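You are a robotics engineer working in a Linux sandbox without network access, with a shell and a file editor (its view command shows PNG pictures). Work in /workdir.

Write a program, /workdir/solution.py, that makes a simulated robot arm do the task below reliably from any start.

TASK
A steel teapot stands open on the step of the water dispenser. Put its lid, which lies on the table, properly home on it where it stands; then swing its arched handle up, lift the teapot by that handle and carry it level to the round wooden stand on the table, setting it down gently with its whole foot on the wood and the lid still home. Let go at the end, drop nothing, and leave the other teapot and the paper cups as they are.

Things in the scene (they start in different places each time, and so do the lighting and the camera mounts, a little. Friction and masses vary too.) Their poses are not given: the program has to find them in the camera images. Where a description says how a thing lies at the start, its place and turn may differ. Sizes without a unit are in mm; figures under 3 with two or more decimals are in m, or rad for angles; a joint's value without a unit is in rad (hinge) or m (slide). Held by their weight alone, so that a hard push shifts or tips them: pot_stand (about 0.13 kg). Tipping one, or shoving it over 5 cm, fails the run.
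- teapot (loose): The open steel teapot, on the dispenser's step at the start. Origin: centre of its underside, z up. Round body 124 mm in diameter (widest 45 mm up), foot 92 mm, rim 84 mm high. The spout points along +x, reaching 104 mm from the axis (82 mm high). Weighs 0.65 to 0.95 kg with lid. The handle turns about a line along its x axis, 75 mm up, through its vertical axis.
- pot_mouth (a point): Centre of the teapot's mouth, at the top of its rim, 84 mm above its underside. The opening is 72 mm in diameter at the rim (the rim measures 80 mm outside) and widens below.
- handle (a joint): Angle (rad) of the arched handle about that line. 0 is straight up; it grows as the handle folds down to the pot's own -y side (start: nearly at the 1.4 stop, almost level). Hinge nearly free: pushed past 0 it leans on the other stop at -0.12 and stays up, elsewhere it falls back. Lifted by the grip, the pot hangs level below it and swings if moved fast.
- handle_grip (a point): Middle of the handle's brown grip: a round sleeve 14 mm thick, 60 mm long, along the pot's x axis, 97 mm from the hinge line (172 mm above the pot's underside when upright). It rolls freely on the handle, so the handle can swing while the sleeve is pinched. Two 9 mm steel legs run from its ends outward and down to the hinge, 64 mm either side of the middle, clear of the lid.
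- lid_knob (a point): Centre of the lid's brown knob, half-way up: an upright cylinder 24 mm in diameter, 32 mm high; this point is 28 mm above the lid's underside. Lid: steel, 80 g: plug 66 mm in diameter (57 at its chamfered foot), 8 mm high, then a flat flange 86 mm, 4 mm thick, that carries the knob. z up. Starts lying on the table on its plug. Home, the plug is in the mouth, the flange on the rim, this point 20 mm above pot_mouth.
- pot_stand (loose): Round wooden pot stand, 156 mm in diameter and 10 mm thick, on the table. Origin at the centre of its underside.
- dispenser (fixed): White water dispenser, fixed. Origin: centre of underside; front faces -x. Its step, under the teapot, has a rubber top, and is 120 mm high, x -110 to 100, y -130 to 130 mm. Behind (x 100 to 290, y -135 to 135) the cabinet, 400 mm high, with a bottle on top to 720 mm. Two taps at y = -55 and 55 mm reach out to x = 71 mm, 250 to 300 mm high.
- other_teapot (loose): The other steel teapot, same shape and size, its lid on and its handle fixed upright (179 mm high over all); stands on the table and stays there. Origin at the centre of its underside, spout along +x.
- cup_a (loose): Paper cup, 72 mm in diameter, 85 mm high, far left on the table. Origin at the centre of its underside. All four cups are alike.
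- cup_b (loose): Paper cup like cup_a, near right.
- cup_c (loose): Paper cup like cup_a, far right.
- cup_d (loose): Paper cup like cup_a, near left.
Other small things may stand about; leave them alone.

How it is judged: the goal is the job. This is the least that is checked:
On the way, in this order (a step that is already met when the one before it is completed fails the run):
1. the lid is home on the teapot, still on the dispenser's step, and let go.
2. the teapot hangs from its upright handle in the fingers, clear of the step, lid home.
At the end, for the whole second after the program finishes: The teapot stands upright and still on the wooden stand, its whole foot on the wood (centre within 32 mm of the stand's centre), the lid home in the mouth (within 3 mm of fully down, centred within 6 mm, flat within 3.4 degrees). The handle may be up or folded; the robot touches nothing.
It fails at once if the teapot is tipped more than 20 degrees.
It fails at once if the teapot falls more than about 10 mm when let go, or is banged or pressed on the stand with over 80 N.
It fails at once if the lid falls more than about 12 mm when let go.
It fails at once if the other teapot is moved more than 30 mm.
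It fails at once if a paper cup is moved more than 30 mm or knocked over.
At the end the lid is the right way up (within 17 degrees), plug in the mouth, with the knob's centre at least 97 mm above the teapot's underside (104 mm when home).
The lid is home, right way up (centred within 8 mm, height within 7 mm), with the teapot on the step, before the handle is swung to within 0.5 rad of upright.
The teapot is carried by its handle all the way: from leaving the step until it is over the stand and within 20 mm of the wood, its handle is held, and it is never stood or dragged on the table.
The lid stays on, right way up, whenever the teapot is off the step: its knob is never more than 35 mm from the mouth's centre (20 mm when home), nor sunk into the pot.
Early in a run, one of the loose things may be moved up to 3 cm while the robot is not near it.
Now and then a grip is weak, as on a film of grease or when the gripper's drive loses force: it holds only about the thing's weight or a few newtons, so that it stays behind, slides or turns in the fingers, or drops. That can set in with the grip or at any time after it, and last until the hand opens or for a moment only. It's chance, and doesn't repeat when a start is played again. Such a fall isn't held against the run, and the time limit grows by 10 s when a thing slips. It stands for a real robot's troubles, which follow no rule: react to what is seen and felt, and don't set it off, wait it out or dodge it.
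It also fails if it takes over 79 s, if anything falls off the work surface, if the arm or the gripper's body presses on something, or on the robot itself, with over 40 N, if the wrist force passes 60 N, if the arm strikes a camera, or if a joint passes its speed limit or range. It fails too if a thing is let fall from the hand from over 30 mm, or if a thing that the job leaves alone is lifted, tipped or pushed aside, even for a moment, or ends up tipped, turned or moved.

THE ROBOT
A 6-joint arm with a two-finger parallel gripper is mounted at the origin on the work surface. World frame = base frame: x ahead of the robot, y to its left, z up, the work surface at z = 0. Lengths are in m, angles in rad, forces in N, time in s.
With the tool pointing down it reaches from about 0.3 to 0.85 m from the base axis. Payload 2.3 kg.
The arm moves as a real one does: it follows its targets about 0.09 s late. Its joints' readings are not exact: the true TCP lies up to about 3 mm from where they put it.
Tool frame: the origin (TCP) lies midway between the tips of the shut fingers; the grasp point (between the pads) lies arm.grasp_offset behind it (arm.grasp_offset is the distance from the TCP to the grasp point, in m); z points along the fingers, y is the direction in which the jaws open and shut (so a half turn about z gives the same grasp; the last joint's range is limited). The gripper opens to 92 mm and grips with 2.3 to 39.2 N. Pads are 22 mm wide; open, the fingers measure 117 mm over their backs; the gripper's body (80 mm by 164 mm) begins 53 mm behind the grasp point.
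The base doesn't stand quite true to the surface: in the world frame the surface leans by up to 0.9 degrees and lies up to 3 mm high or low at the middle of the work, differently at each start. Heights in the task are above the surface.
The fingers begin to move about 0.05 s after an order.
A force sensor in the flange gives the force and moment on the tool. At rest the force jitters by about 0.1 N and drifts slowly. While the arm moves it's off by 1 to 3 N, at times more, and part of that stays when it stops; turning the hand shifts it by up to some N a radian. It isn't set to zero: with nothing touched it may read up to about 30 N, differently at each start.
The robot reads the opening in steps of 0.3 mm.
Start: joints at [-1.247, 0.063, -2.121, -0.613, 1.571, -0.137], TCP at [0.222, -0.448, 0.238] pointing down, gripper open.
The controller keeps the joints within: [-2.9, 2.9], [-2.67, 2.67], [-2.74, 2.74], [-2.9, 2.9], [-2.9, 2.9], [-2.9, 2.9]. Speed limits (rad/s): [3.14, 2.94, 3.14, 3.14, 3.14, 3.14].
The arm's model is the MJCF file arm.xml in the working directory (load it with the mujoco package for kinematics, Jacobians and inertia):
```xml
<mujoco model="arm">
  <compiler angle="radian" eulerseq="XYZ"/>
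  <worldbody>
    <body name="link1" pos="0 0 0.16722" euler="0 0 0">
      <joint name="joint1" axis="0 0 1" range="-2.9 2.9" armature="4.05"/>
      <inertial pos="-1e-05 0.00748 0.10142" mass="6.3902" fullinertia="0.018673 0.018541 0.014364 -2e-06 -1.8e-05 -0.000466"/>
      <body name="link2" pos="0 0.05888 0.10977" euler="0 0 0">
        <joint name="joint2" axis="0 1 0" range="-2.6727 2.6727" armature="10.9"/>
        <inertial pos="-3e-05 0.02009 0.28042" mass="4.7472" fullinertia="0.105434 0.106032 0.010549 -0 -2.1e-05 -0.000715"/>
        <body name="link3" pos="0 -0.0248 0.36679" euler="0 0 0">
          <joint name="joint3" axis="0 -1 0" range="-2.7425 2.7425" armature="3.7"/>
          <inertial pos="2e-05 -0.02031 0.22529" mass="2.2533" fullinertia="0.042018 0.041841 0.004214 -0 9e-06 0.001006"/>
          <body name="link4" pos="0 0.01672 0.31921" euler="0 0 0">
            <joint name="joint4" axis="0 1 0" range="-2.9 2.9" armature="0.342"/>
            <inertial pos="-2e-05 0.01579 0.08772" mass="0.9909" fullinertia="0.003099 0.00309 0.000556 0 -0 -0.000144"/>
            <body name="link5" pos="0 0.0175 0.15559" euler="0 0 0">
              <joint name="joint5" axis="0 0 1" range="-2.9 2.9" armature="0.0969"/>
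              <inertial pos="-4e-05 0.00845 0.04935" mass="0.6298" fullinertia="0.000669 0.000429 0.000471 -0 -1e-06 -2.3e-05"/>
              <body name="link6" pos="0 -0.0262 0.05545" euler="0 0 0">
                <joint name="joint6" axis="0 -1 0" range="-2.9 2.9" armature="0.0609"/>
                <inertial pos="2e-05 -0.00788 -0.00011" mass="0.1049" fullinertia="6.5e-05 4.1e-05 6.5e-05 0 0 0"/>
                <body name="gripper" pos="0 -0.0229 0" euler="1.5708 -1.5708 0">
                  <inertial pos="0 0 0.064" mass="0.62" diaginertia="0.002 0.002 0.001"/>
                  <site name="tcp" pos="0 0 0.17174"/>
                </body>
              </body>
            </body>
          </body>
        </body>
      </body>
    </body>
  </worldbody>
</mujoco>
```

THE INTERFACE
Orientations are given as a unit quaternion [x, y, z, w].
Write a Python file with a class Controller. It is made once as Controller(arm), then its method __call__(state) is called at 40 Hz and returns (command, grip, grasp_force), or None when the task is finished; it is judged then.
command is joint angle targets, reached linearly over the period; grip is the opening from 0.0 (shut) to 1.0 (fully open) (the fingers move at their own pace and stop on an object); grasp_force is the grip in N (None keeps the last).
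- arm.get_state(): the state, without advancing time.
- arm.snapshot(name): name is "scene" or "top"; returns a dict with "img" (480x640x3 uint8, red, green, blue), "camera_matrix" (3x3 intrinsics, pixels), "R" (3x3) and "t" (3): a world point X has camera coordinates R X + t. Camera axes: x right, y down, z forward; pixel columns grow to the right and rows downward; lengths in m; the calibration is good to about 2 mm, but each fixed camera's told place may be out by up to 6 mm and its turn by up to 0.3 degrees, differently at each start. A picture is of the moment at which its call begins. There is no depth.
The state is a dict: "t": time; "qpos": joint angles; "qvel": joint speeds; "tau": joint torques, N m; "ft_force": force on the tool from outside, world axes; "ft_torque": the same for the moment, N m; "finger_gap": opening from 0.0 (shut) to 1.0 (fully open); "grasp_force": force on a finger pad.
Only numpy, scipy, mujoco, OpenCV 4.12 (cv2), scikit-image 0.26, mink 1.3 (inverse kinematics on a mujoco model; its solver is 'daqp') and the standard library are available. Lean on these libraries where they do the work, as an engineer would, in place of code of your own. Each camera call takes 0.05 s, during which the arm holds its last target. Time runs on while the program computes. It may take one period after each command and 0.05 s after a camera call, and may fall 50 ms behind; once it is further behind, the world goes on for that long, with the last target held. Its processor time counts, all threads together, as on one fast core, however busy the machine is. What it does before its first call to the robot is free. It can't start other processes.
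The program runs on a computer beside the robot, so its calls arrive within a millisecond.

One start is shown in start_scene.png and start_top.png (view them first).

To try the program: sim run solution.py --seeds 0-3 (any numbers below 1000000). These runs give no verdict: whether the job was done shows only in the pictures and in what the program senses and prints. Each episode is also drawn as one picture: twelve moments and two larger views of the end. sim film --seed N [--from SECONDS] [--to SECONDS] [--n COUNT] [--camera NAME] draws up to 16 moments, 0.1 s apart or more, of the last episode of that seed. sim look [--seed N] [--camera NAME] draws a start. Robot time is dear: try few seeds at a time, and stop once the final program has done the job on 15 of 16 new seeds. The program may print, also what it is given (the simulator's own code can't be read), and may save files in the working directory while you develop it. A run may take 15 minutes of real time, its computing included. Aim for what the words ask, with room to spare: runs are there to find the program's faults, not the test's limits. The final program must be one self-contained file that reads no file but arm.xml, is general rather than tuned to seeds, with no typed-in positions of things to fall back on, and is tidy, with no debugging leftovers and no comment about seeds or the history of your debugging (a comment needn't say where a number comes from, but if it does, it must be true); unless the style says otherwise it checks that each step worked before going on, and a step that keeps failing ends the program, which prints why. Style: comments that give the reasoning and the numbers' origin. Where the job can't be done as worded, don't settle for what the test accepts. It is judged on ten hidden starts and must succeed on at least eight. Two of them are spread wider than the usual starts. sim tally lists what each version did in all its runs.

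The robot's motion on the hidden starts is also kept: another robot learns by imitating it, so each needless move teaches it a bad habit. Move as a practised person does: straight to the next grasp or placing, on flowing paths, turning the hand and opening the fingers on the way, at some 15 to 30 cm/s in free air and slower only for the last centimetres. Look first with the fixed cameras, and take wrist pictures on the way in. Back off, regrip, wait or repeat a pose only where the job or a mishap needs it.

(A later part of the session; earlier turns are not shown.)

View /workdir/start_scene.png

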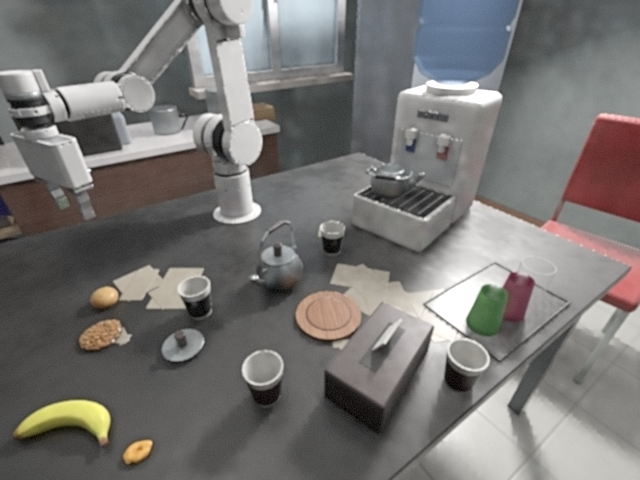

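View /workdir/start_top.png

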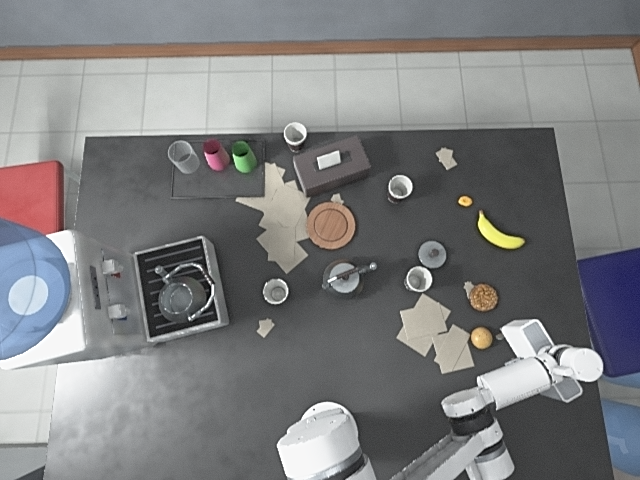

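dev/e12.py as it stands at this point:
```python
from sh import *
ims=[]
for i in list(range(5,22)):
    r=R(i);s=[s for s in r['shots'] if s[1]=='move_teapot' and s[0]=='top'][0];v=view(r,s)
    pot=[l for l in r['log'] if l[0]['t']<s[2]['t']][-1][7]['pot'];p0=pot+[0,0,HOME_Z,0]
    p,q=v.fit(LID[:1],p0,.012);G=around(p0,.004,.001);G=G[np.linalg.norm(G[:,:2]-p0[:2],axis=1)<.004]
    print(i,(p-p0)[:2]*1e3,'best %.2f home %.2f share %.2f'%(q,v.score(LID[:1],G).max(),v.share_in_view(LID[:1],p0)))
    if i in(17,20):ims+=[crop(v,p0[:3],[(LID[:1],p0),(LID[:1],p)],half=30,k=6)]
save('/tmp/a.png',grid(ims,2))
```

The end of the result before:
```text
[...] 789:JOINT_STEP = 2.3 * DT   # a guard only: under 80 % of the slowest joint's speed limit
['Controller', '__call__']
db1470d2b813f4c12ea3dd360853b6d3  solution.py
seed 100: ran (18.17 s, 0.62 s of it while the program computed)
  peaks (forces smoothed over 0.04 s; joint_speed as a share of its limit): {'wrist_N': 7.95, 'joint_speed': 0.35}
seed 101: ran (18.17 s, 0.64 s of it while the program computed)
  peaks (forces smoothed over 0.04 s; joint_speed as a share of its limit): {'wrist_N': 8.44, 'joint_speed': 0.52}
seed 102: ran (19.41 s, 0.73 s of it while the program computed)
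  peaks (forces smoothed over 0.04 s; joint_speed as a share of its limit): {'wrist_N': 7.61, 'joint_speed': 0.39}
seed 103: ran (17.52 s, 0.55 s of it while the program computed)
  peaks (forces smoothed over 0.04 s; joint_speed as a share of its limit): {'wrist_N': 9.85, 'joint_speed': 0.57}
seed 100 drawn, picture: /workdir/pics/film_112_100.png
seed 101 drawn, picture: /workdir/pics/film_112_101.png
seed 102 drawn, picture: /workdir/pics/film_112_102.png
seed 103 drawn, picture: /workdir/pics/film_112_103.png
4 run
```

```bash
cd /workdir; cat > dev/ends.py <<'E'
import cv2,glob,sys,numpy as np
rows=[]
for s in sys.argv[1:]:
    im=cv2.imread(sorted(glob.glob(f'/workdir/pics/film_*_{s}.png'),key=lambda f:int(f.split('_')[1]))[-1])
    a=cv2.resize(im[:225,:300],(600,450));mid=cv2.resize(im[450:675,:300],(600,450));b=im[675:,600:]
    cv2.putText(a,s,(10,440),0,1,(0,255,255),2);rows.append(np.hstack([a,mid,b]))
cv2.imwrite('/tmp/a.png',np.vstack(rows))
E
python dev/ends.py 100 101 102 103
```

View /tmp/a.png

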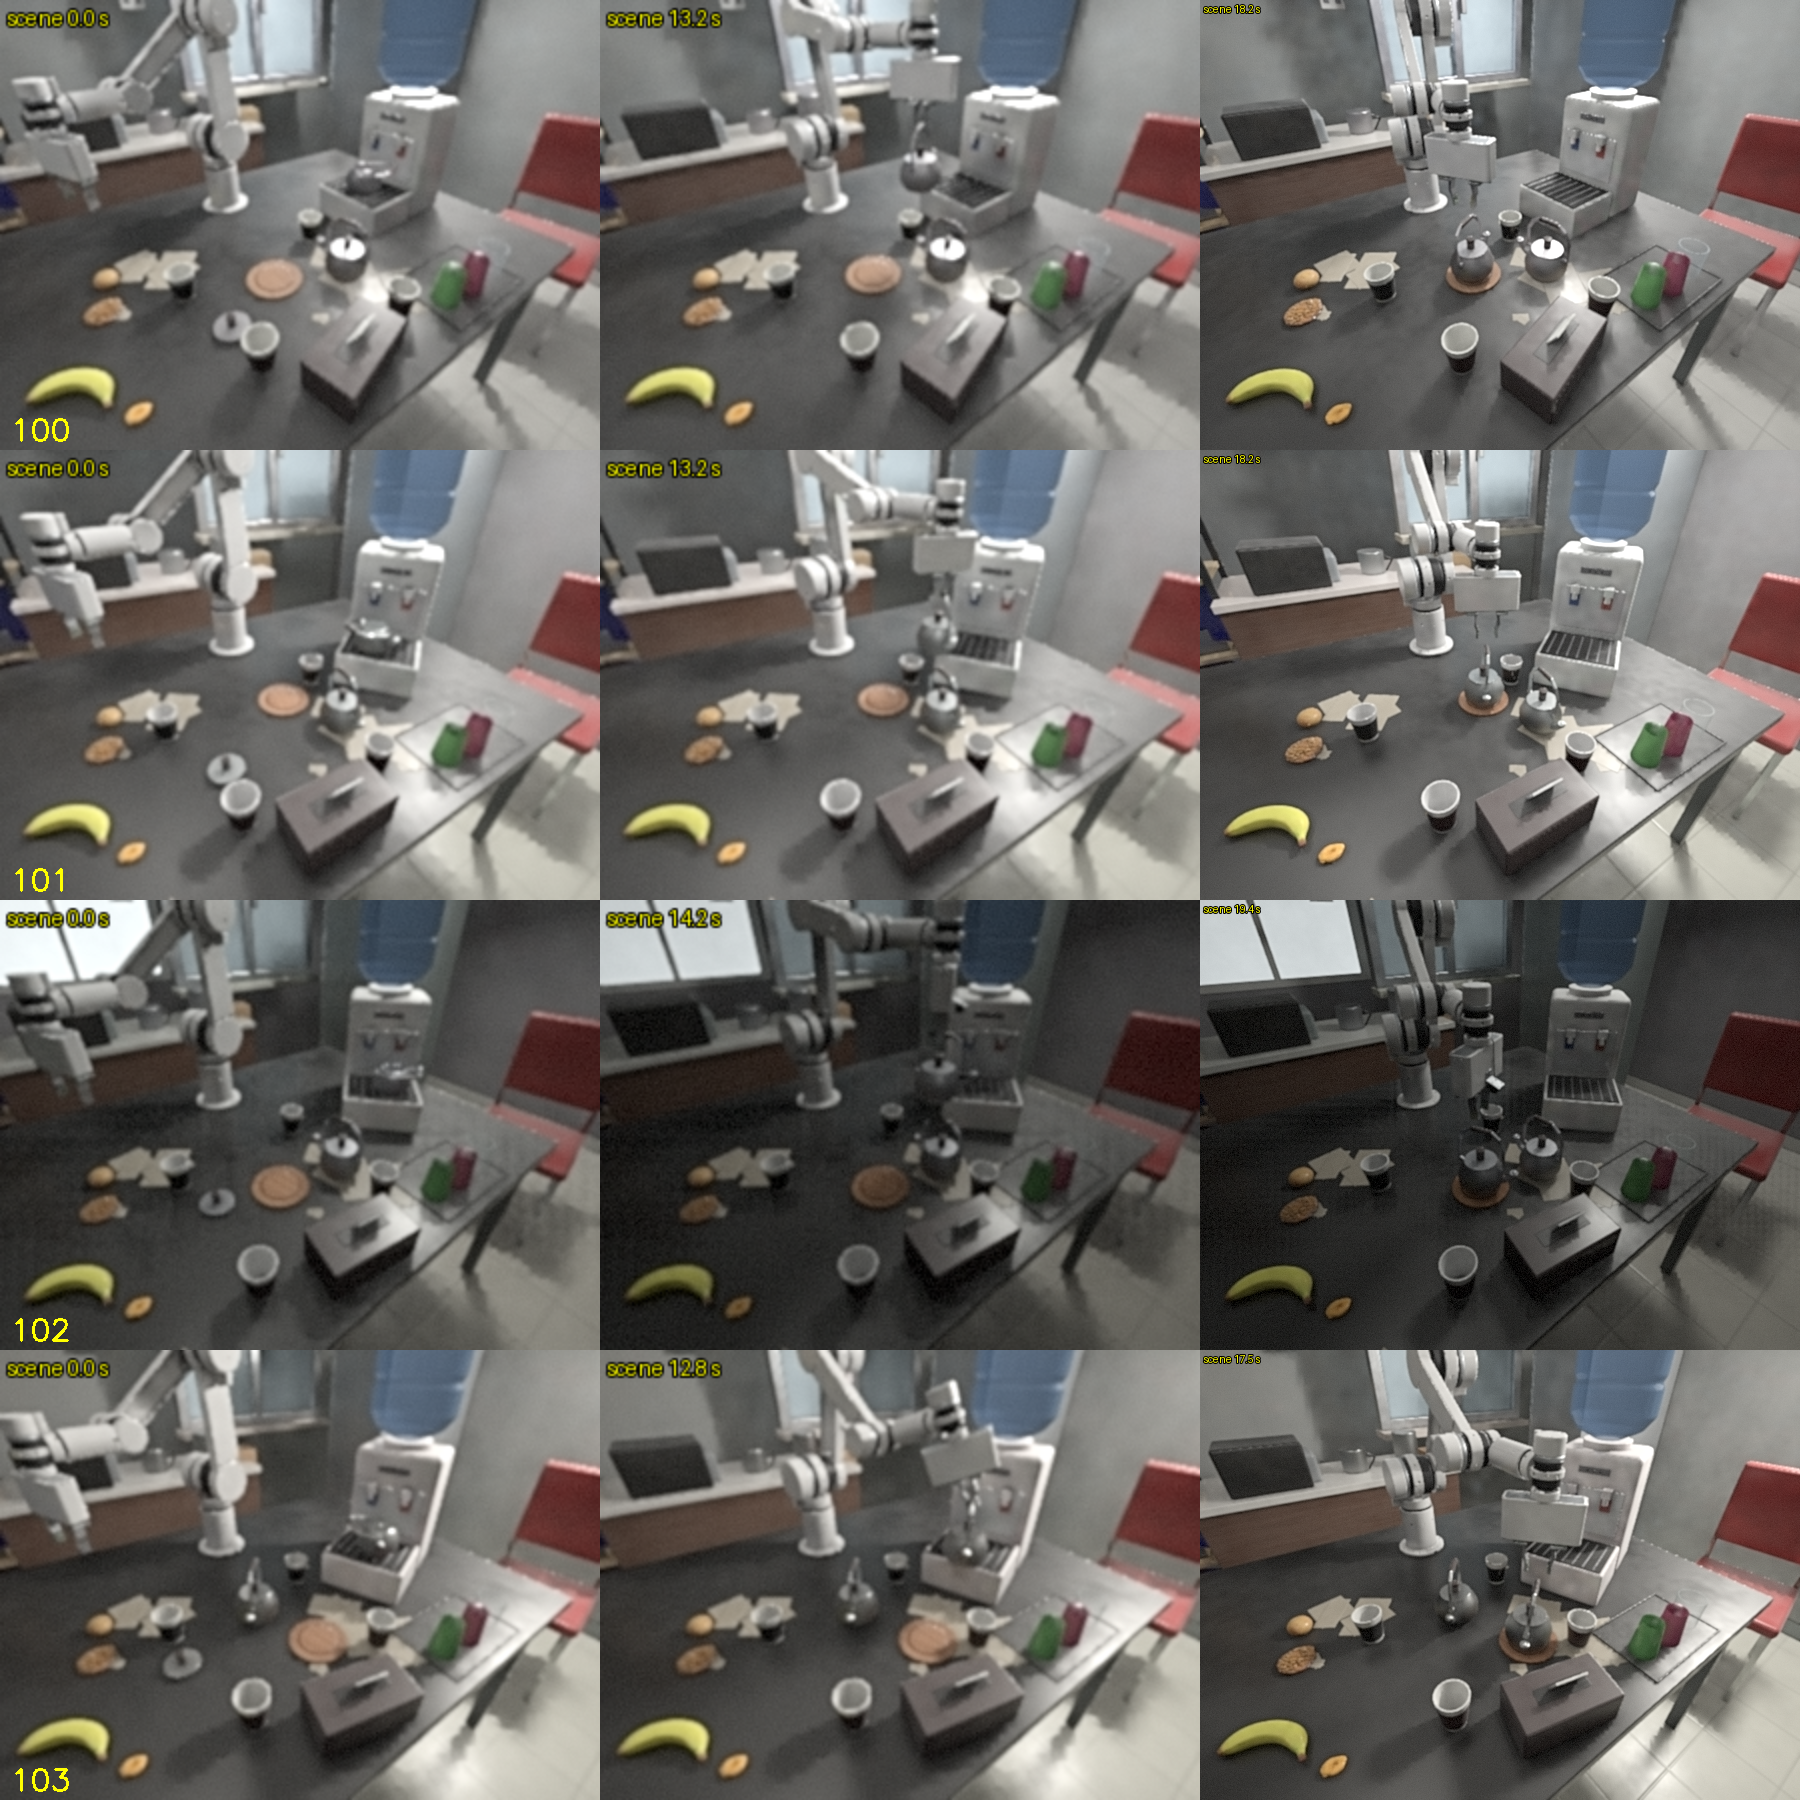

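```bash
cd /workdir; sim run solution.py --seeds 104-107 | grep -v drawn; python dev/ends.py 104 105 106 107
```

View /tmp/a.png

```text
seed 104: ran (20.03 s, 0.66 s of it while the program computed)
  peaks (forces smoothed over 0.04 s; joint_speed as a share of its limit): {'wrist_N': 8.24, 'joint_speed': 0.49}
seed 105: ran (19.33 s, 0.76 s of it while the program computed)
  peaks (forces smoothed over 0.04 s; joint_speed as a share of its limit): {'wrist_N': 7.55, 'joint_speed': 0.26}
seed 106: ran (18.21 s, 0.78 s of it while the program computed)
  peaks (forces smoothed over 0.04 s; joint_speed as a share of its limit): {'wrist_N': 9.07, 'joint_speed': 0.38}
seed 107: ran (18.63 s, 0.58 s of it while the program computed)
  peaks (forces smoothed over 0.04 s; joint_speed as a share of its limit): {'wrist_N': 7.66, 'joint_speed': 0.49}
4 run
```

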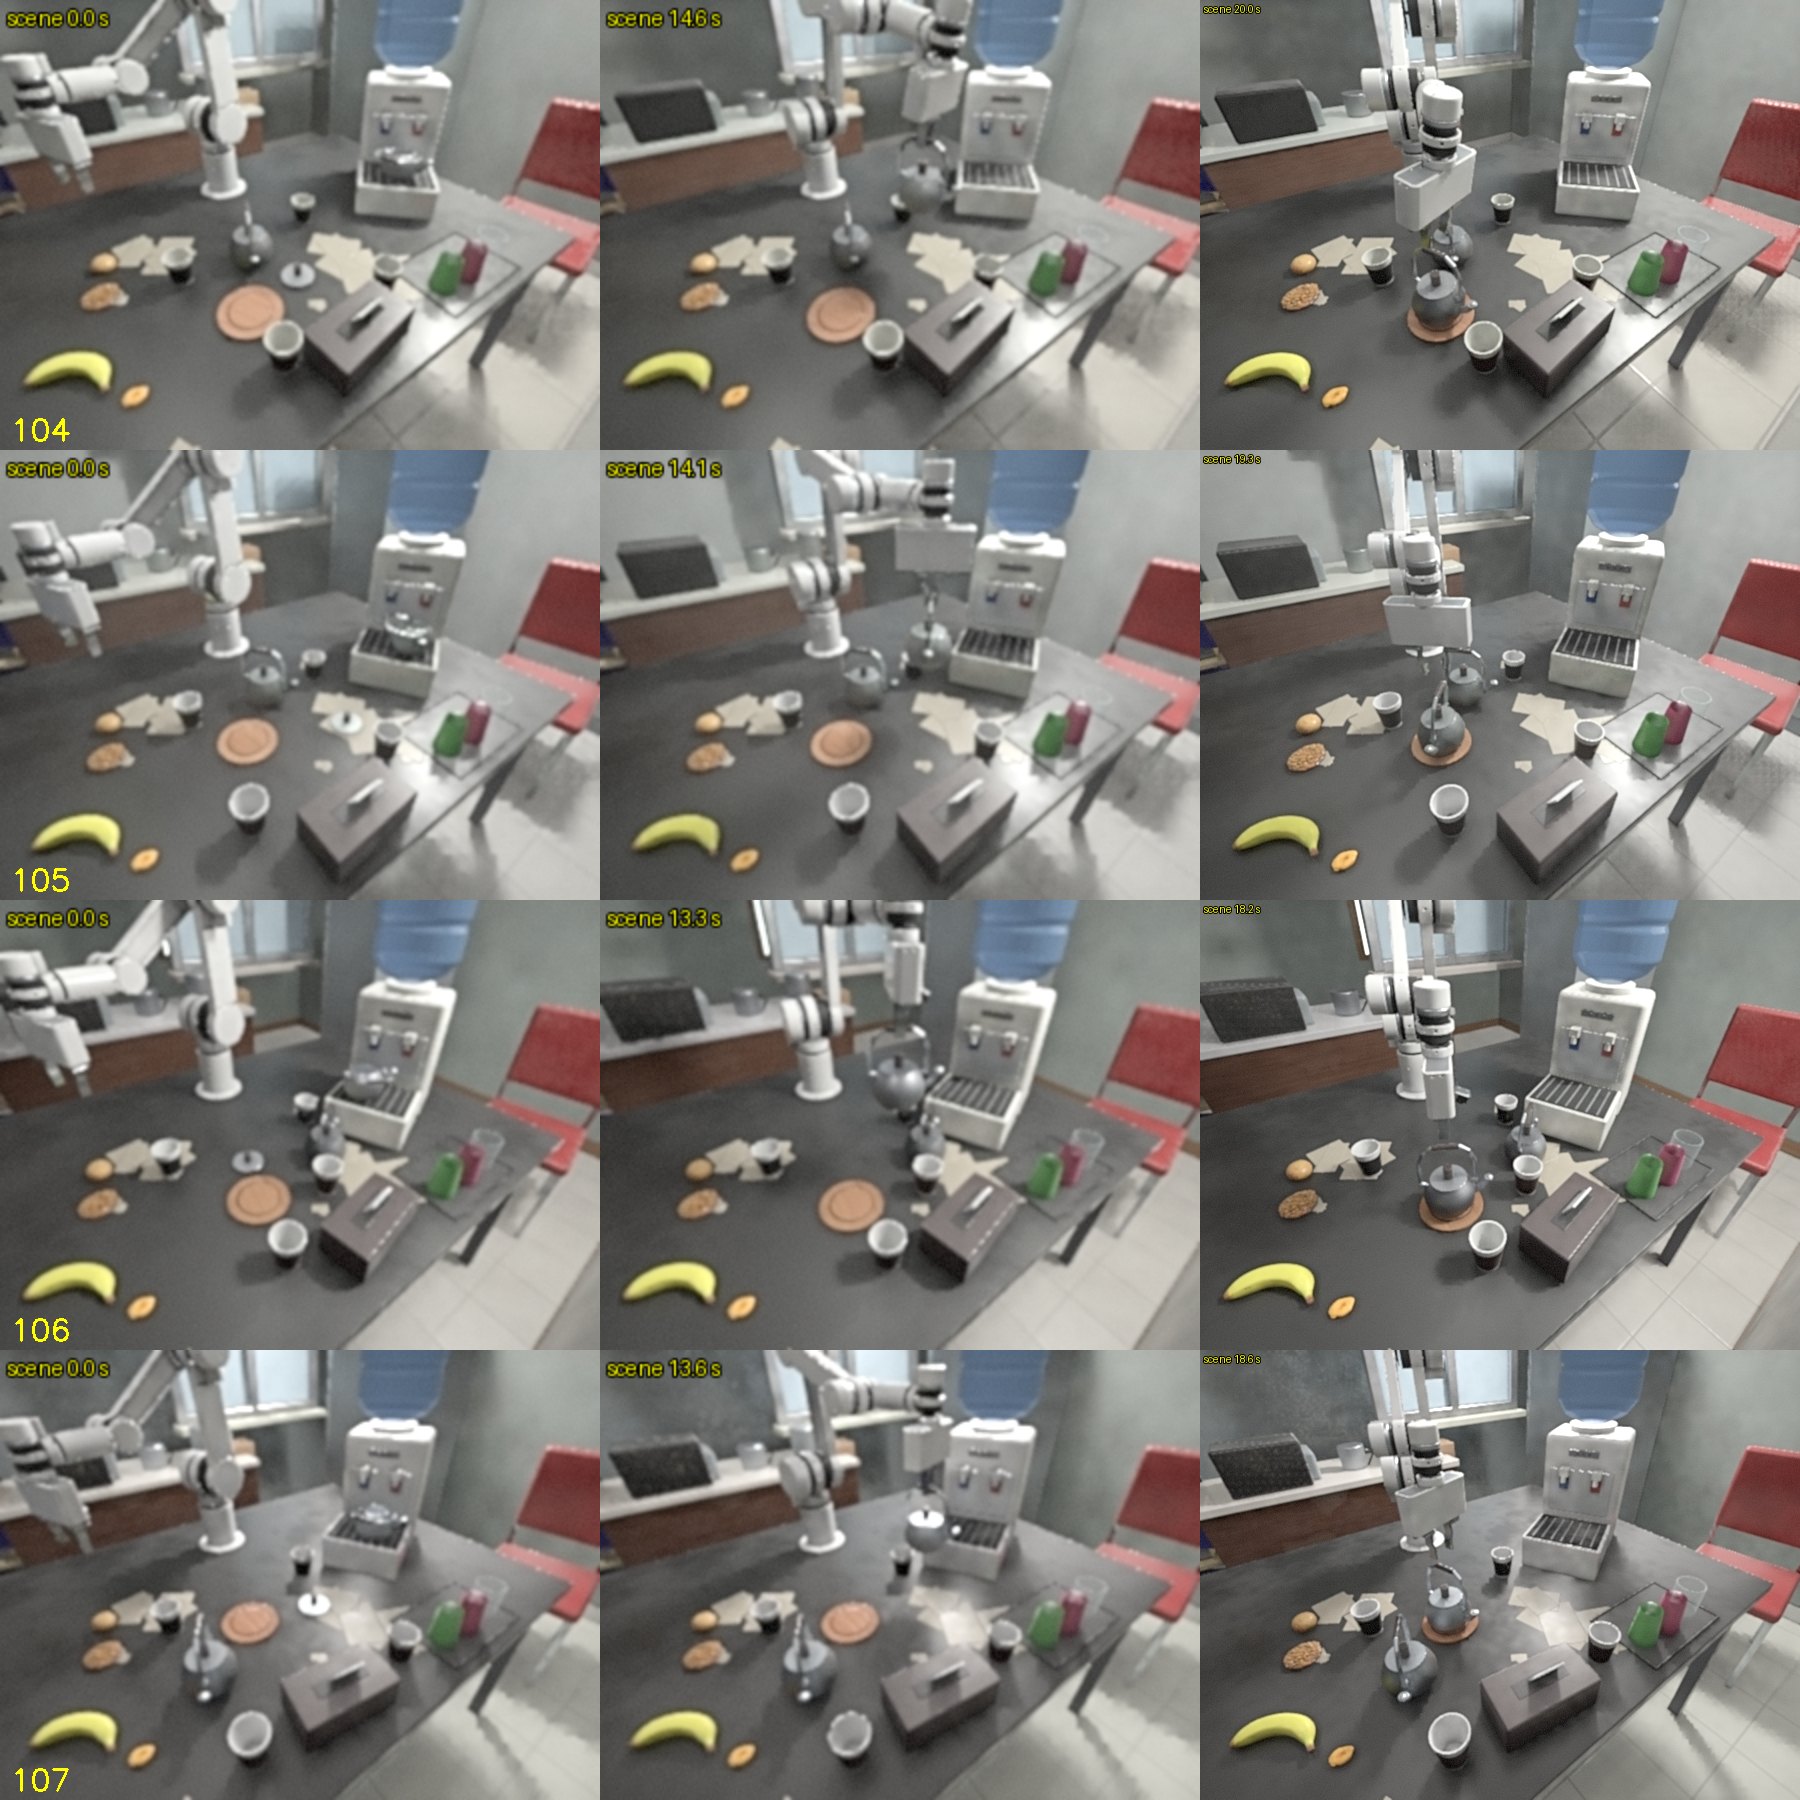

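```bash
cd /workdir; sim run solution.py --seeds 108-111 | grep -v drawn; python dev/ends.py 108 109 110 111
```

View /tmp/a.png

```text
seed 108: ran (22.06 s, 1.11 s of it while the program computed)
  peaks (forces smoothed over 0.04 s; joint_speed as a share of its limit): {'wrist_N': 8.89, 'joint_speed': 0.48}
  printed:
    At 9.6 s: the lid does not look home.
seed 109: ran (18.42 s, 0.57 s of it while the program computed)
  peaks (forces smoothed over 0.04 s; joint_speed as a share of its limit): {'wrist_N': 7.54, 'joint_speed': 0.47}
seed 110: ran (18.52 s, 0.7 s of it while the program computed)
  peaks (forces smoothed over 0.04 s; joint_speed as a share of its limit): {'wrist_N': 9.91, 'joint_speed': 0.34}
seed 111: ran (20.22 s, 0.62 s of it while the program computed)
  peaks (forces smoothed over 0.04 s; joint_speed as a share of its limit): {'wrist_N': 9.37, 'joint_speed': 0.45}
4 run
```

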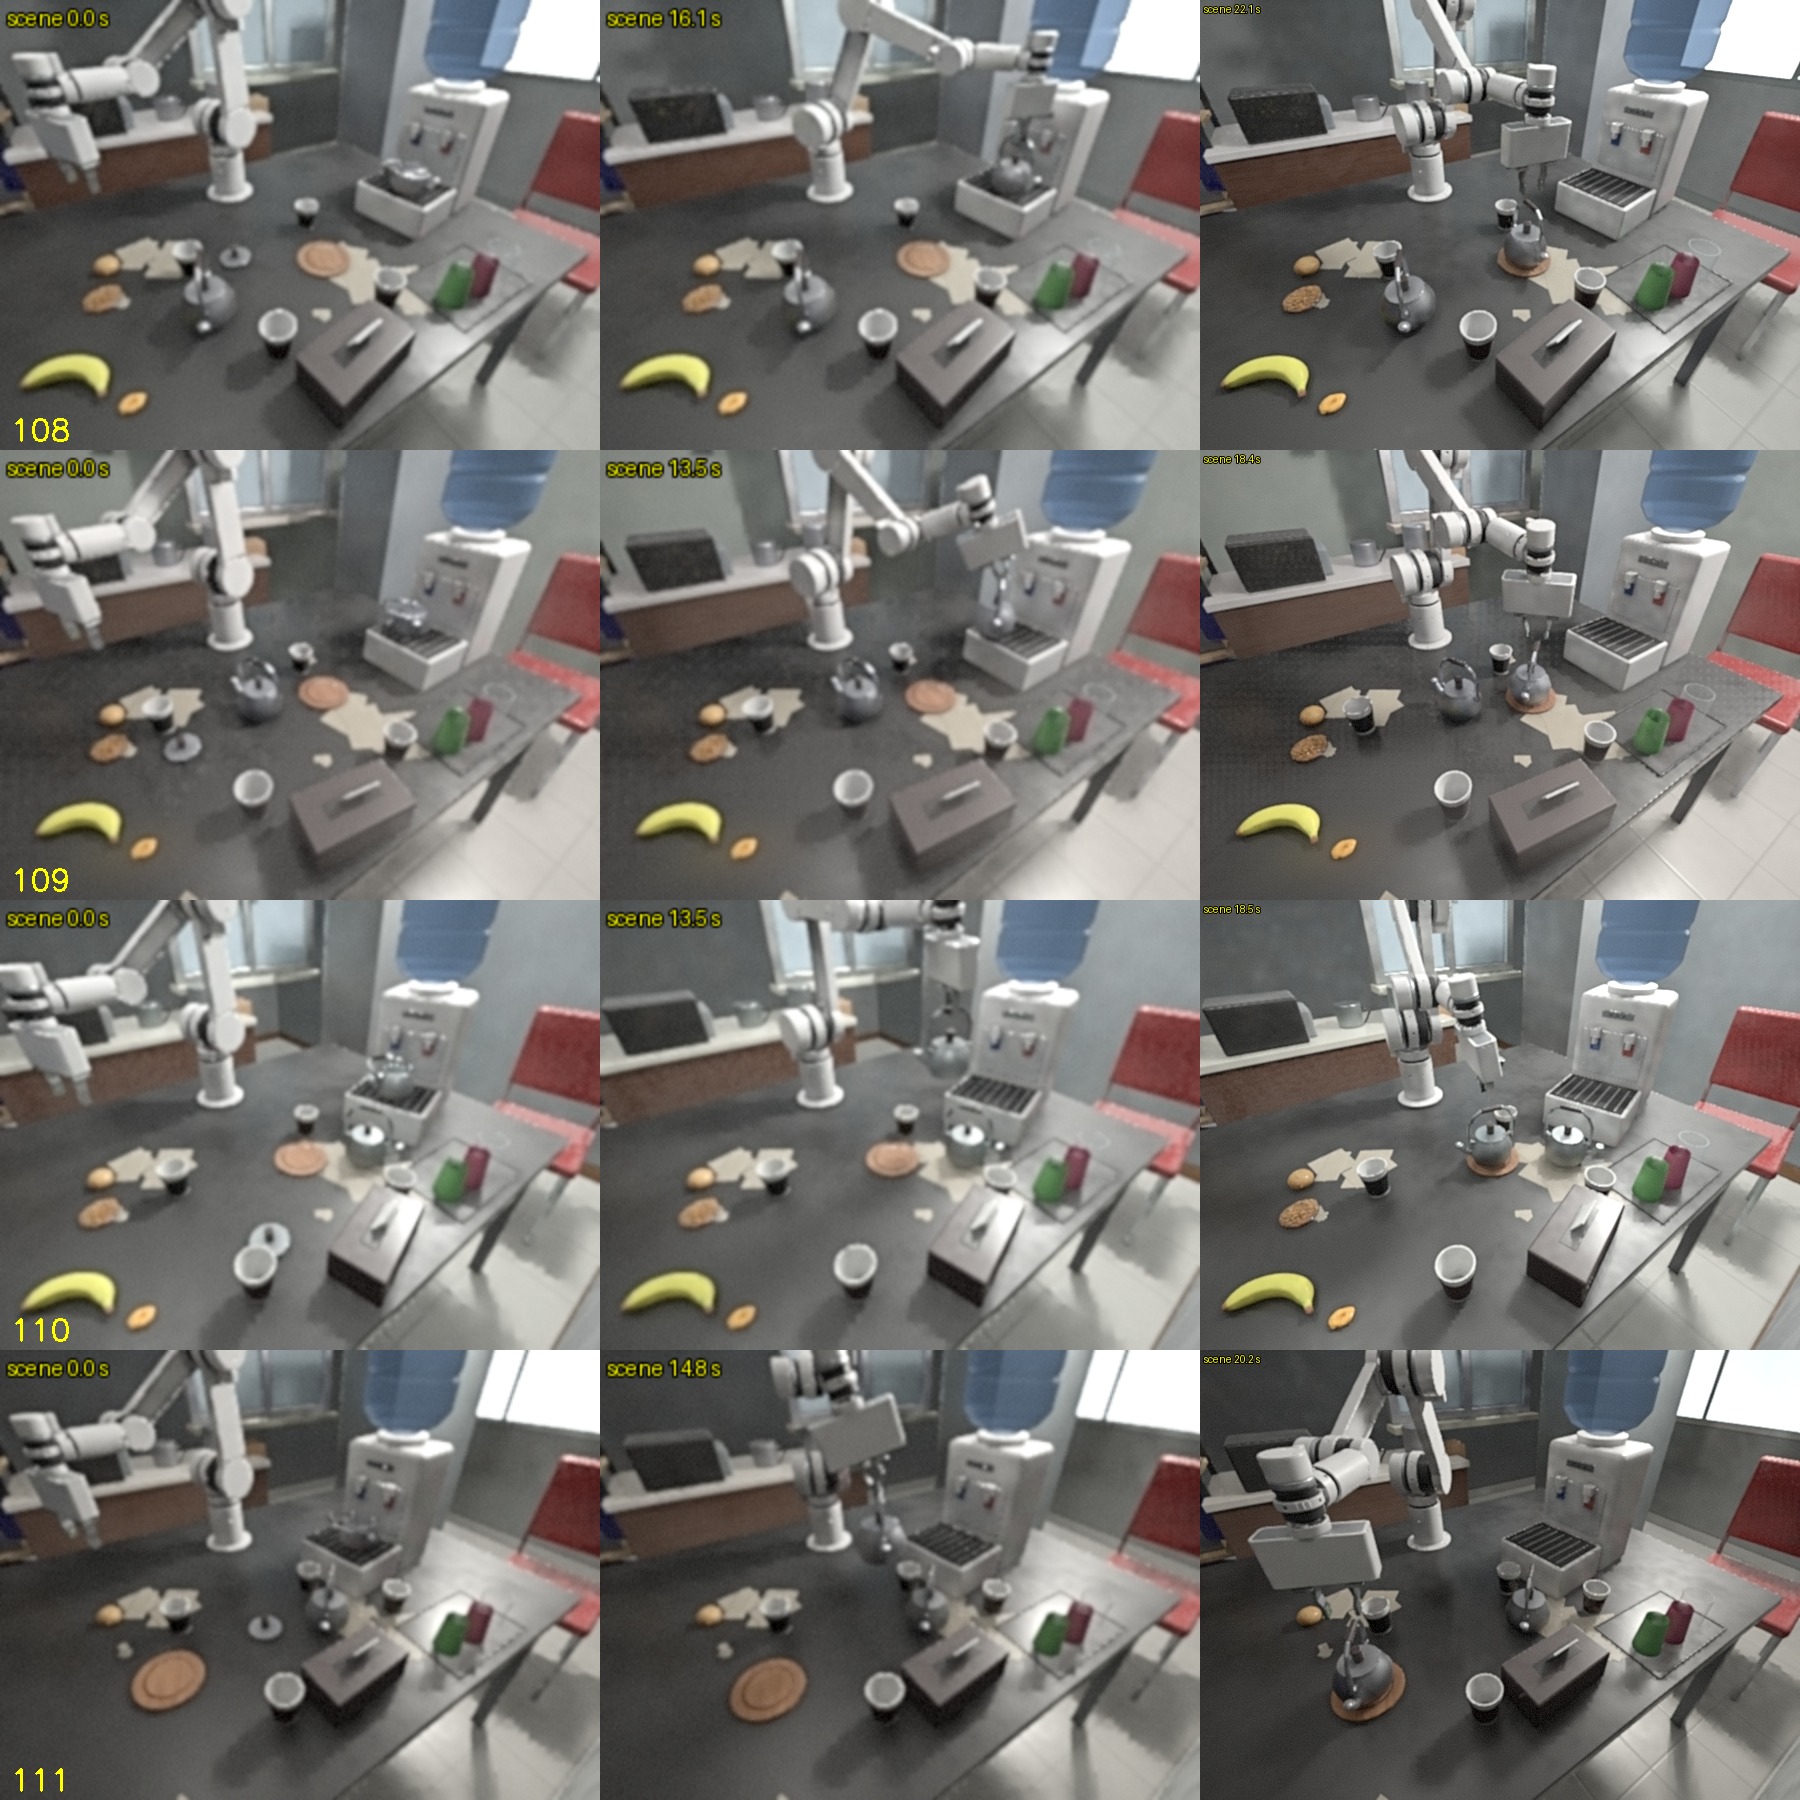

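```bash
cd /workdir; sim film --seed 108 --from 5.5 --to 13 --n 12 --camera top; sim run solution.py --seeds 112-115 | grep -v drawn; python dev/ends.py 112 113 114 115
```

View /tmp/a.png

```text
picture: /workdir/pics/part_1_108.png
seed 112: ran (19.52 s, 0.7 s of it while the program computed)
  peaks (forces smoothed over 0.04 s; joint_speed as a share of its limit): {'wrist_N': 9.85, 'joint_speed': 0.47}
seed 113: ran (19.99 s, 0.79 s of it while the program computed)
  peaks (forces smoothed over 0.04 s; joint_speed as a share of its limit): {'wrist_N': 8.03, 'joint_speed': 0.49}
seed 114: ran (20.55 s, 0.85 s of it while the program computed)
  peaks (forces smoothed over 0.04 s; joint_speed as a share of its limit): {'wrist_N': 9.38, 'joint_speed': 0.31}
seed 115: ran (18.35 s, 0.65 s of it while the program computed)
  peaks (forces smoothed over 0.04 s; joint_speed as a share of its limit): {'wrist_N': 8.7, 'joint_speed': 0.47}
4 run
```

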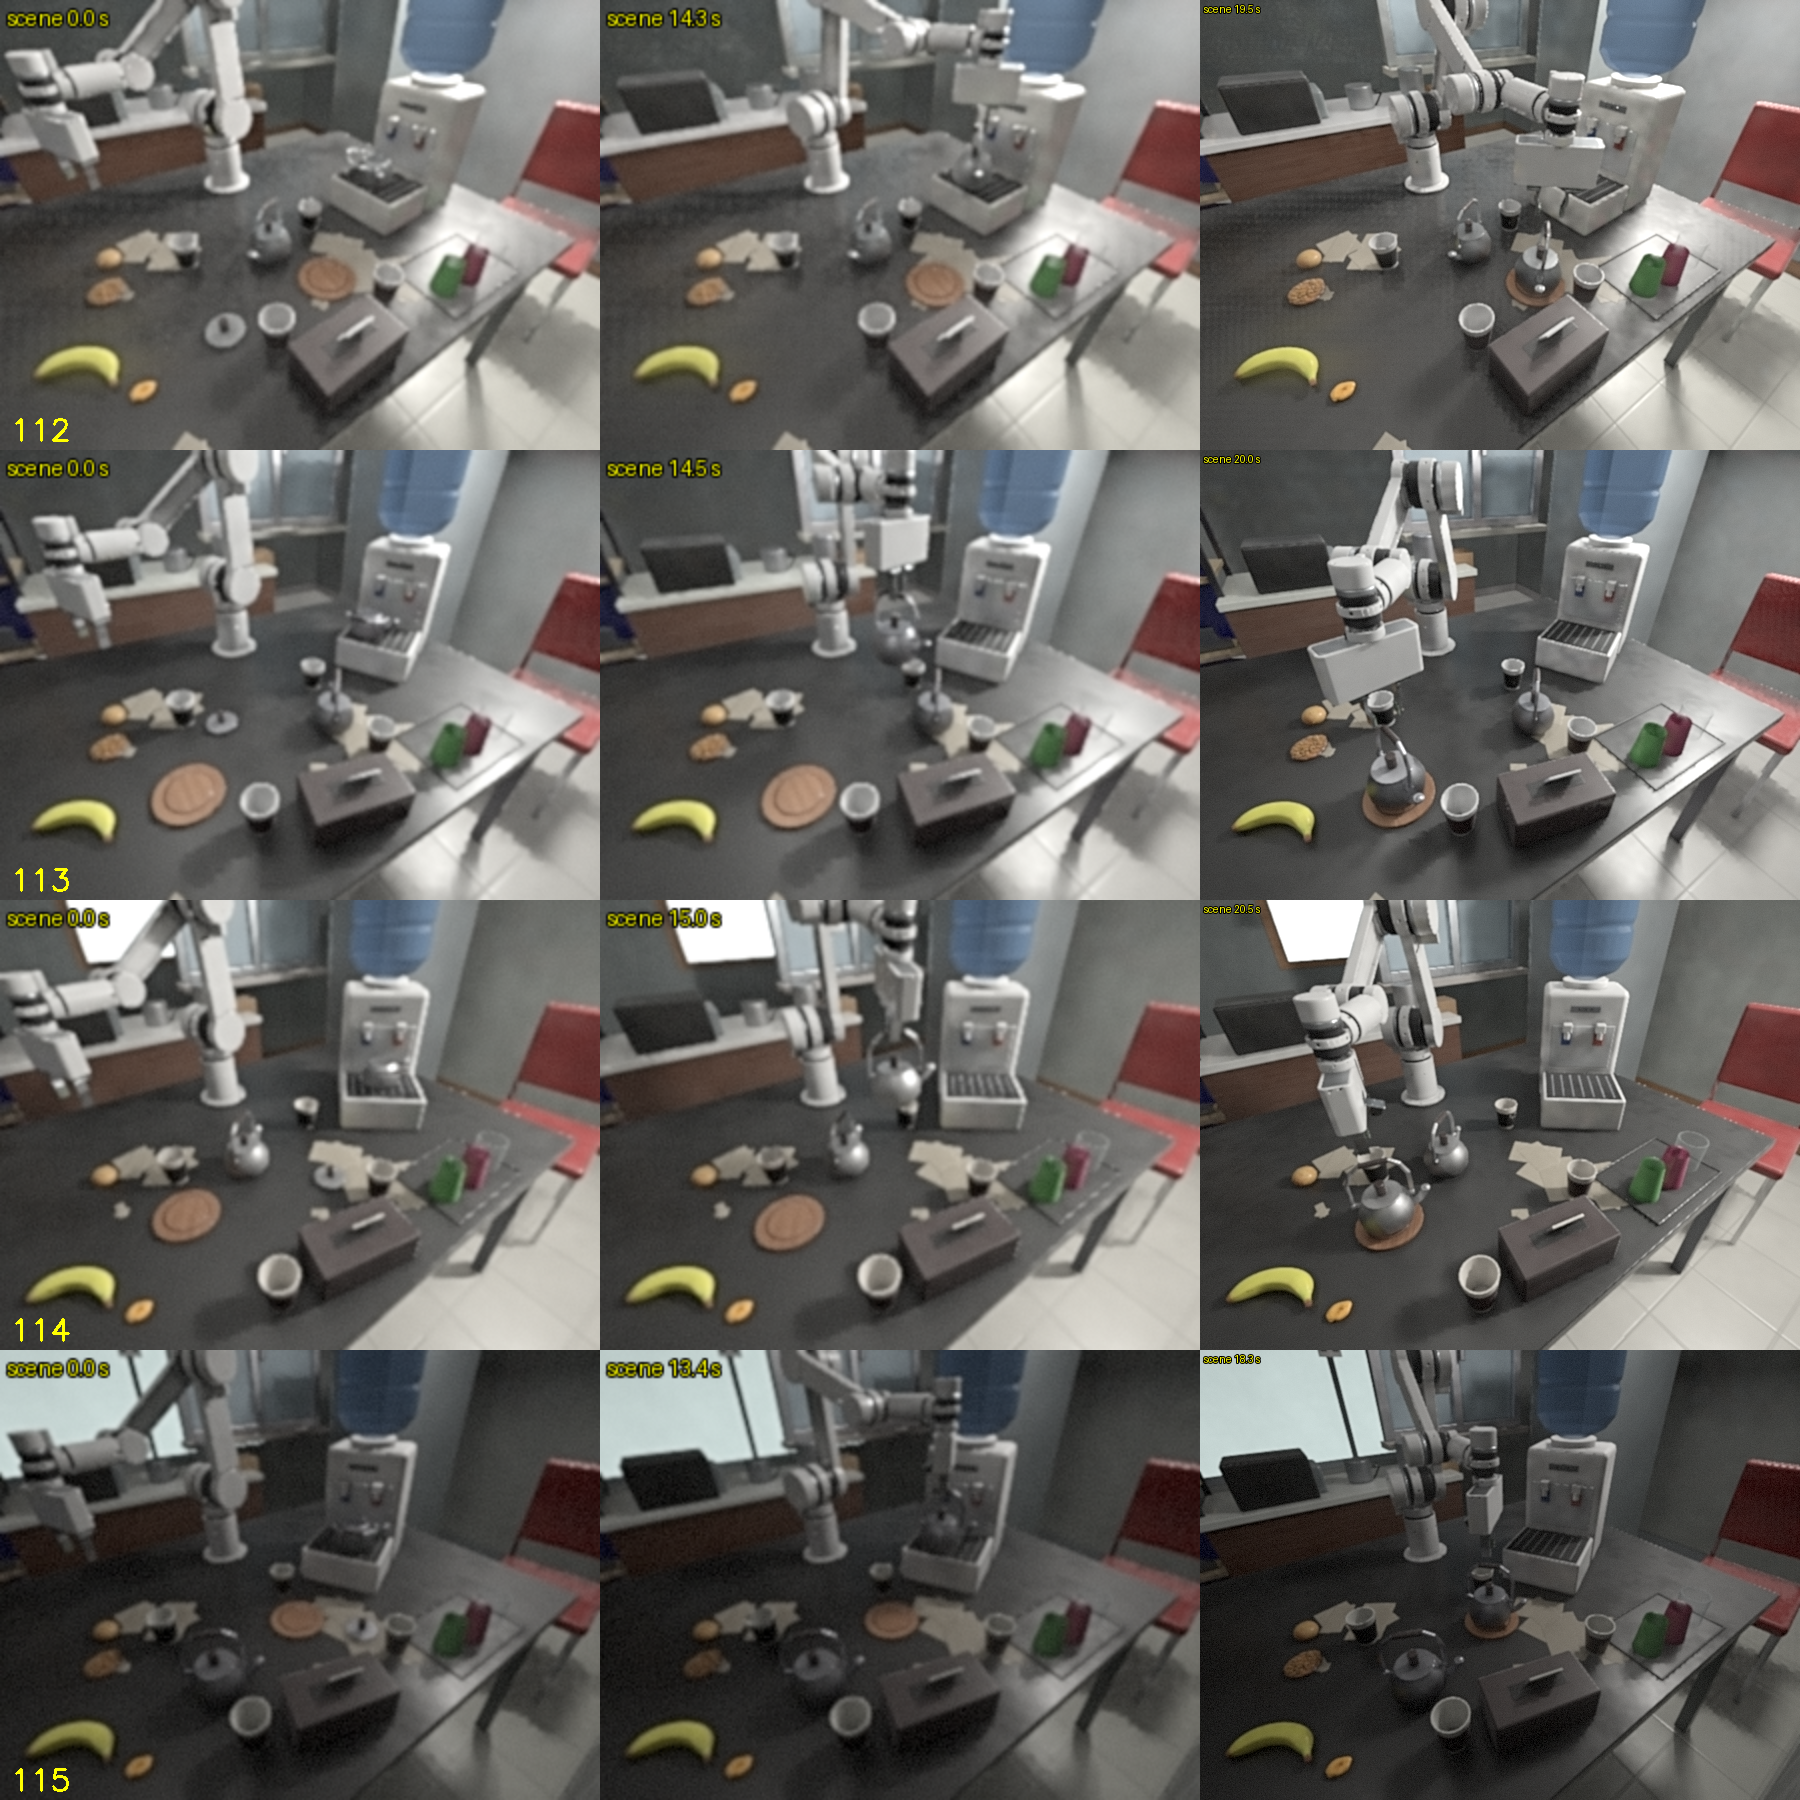

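View /workdir/pics/part_1_108.png

```bash
cd /workdir; sim tally; md5sum solution.py; wc -l solution.py
```

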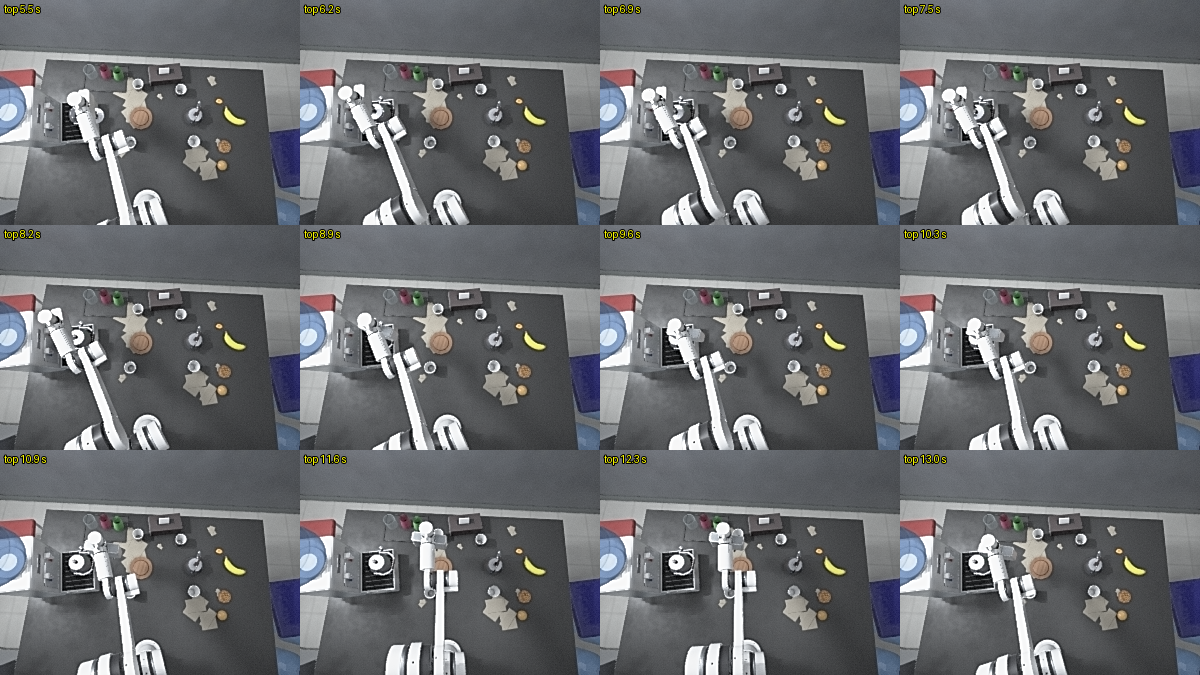

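```text
versions 1-3: 23 runs
version 4, dev/logged.py: 4 runs, on seeds 3-6; peak wrist force 10 N, highest fall 1 mm, largest shift of a thing to be left alone 0 mm
version 5, dev/logged.py: 6 runs, on seeds 5-10; peak wrist force 10 N, highest fall 2 mm, largest shift of a thing to be left alone 0 mm
version 6, dev/logged.py: 8 runs, on seeds 11-18; peak wrist force 9 N, highest fall 2 mm, largest shift of a thing to be left alone 0 mm
version 7, dev/logged.py: 3 runs, on seeds 19-21; peak wrist force 12 N, highest fall 1 mm, largest shift of a thing to be left alone 0 mm
version 8, dev/logged.py: 2 runs, on seeds 22-23; peak wrist force 10 N, highest fall 2 mm, largest shift of a thing to be left alone 0 mm
version 9, dev/logged.py: 1 runs, on seeds 22; peak wrist force 7 N, highest fall 90 mm, largest shift of a thing to be left alone 75 mm
version 10, dev/logged.py: 1 runs, on seeds 24; peak wrist force 2 N, highest fall 131 mm, largest shift of a thing to be left alone 0 mm
version 11, dev/logged.py: 2 runs, on seeds 24-25; peak wrist force 7 N, highest fall 160 mm, largest shift of a thing to be left alone 0 mm
version 12, dev/capture.py: 50 runs, on seeds 25-74; peak wrist force 0 N, highest fall 0 mm, largest shift of a thing to be left alone 0 mm
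version 13, dev/logged.py: 7 runs, on seeds 25,28,42,48,62,65,70; peak wrist force 10 N, highest fall 1 mm, largest shift of a thing to be left alone 0 mm
version 14, dev/logged.py: 1 runs, on seeds 62; peak wrist force 8 N, highest fall 9 mm, largest shift of a thing to be left alone 0 mm
version 15, solution.py as it stands: 16 runs, on seeds 100-115; peak wrist force 10 N, highest fall 2 mm, largest shift of a thing to be left alone 0 mm
db1470d2b813f4c12ea3dd360853b6d3  solution.py
1243 solution.py
```

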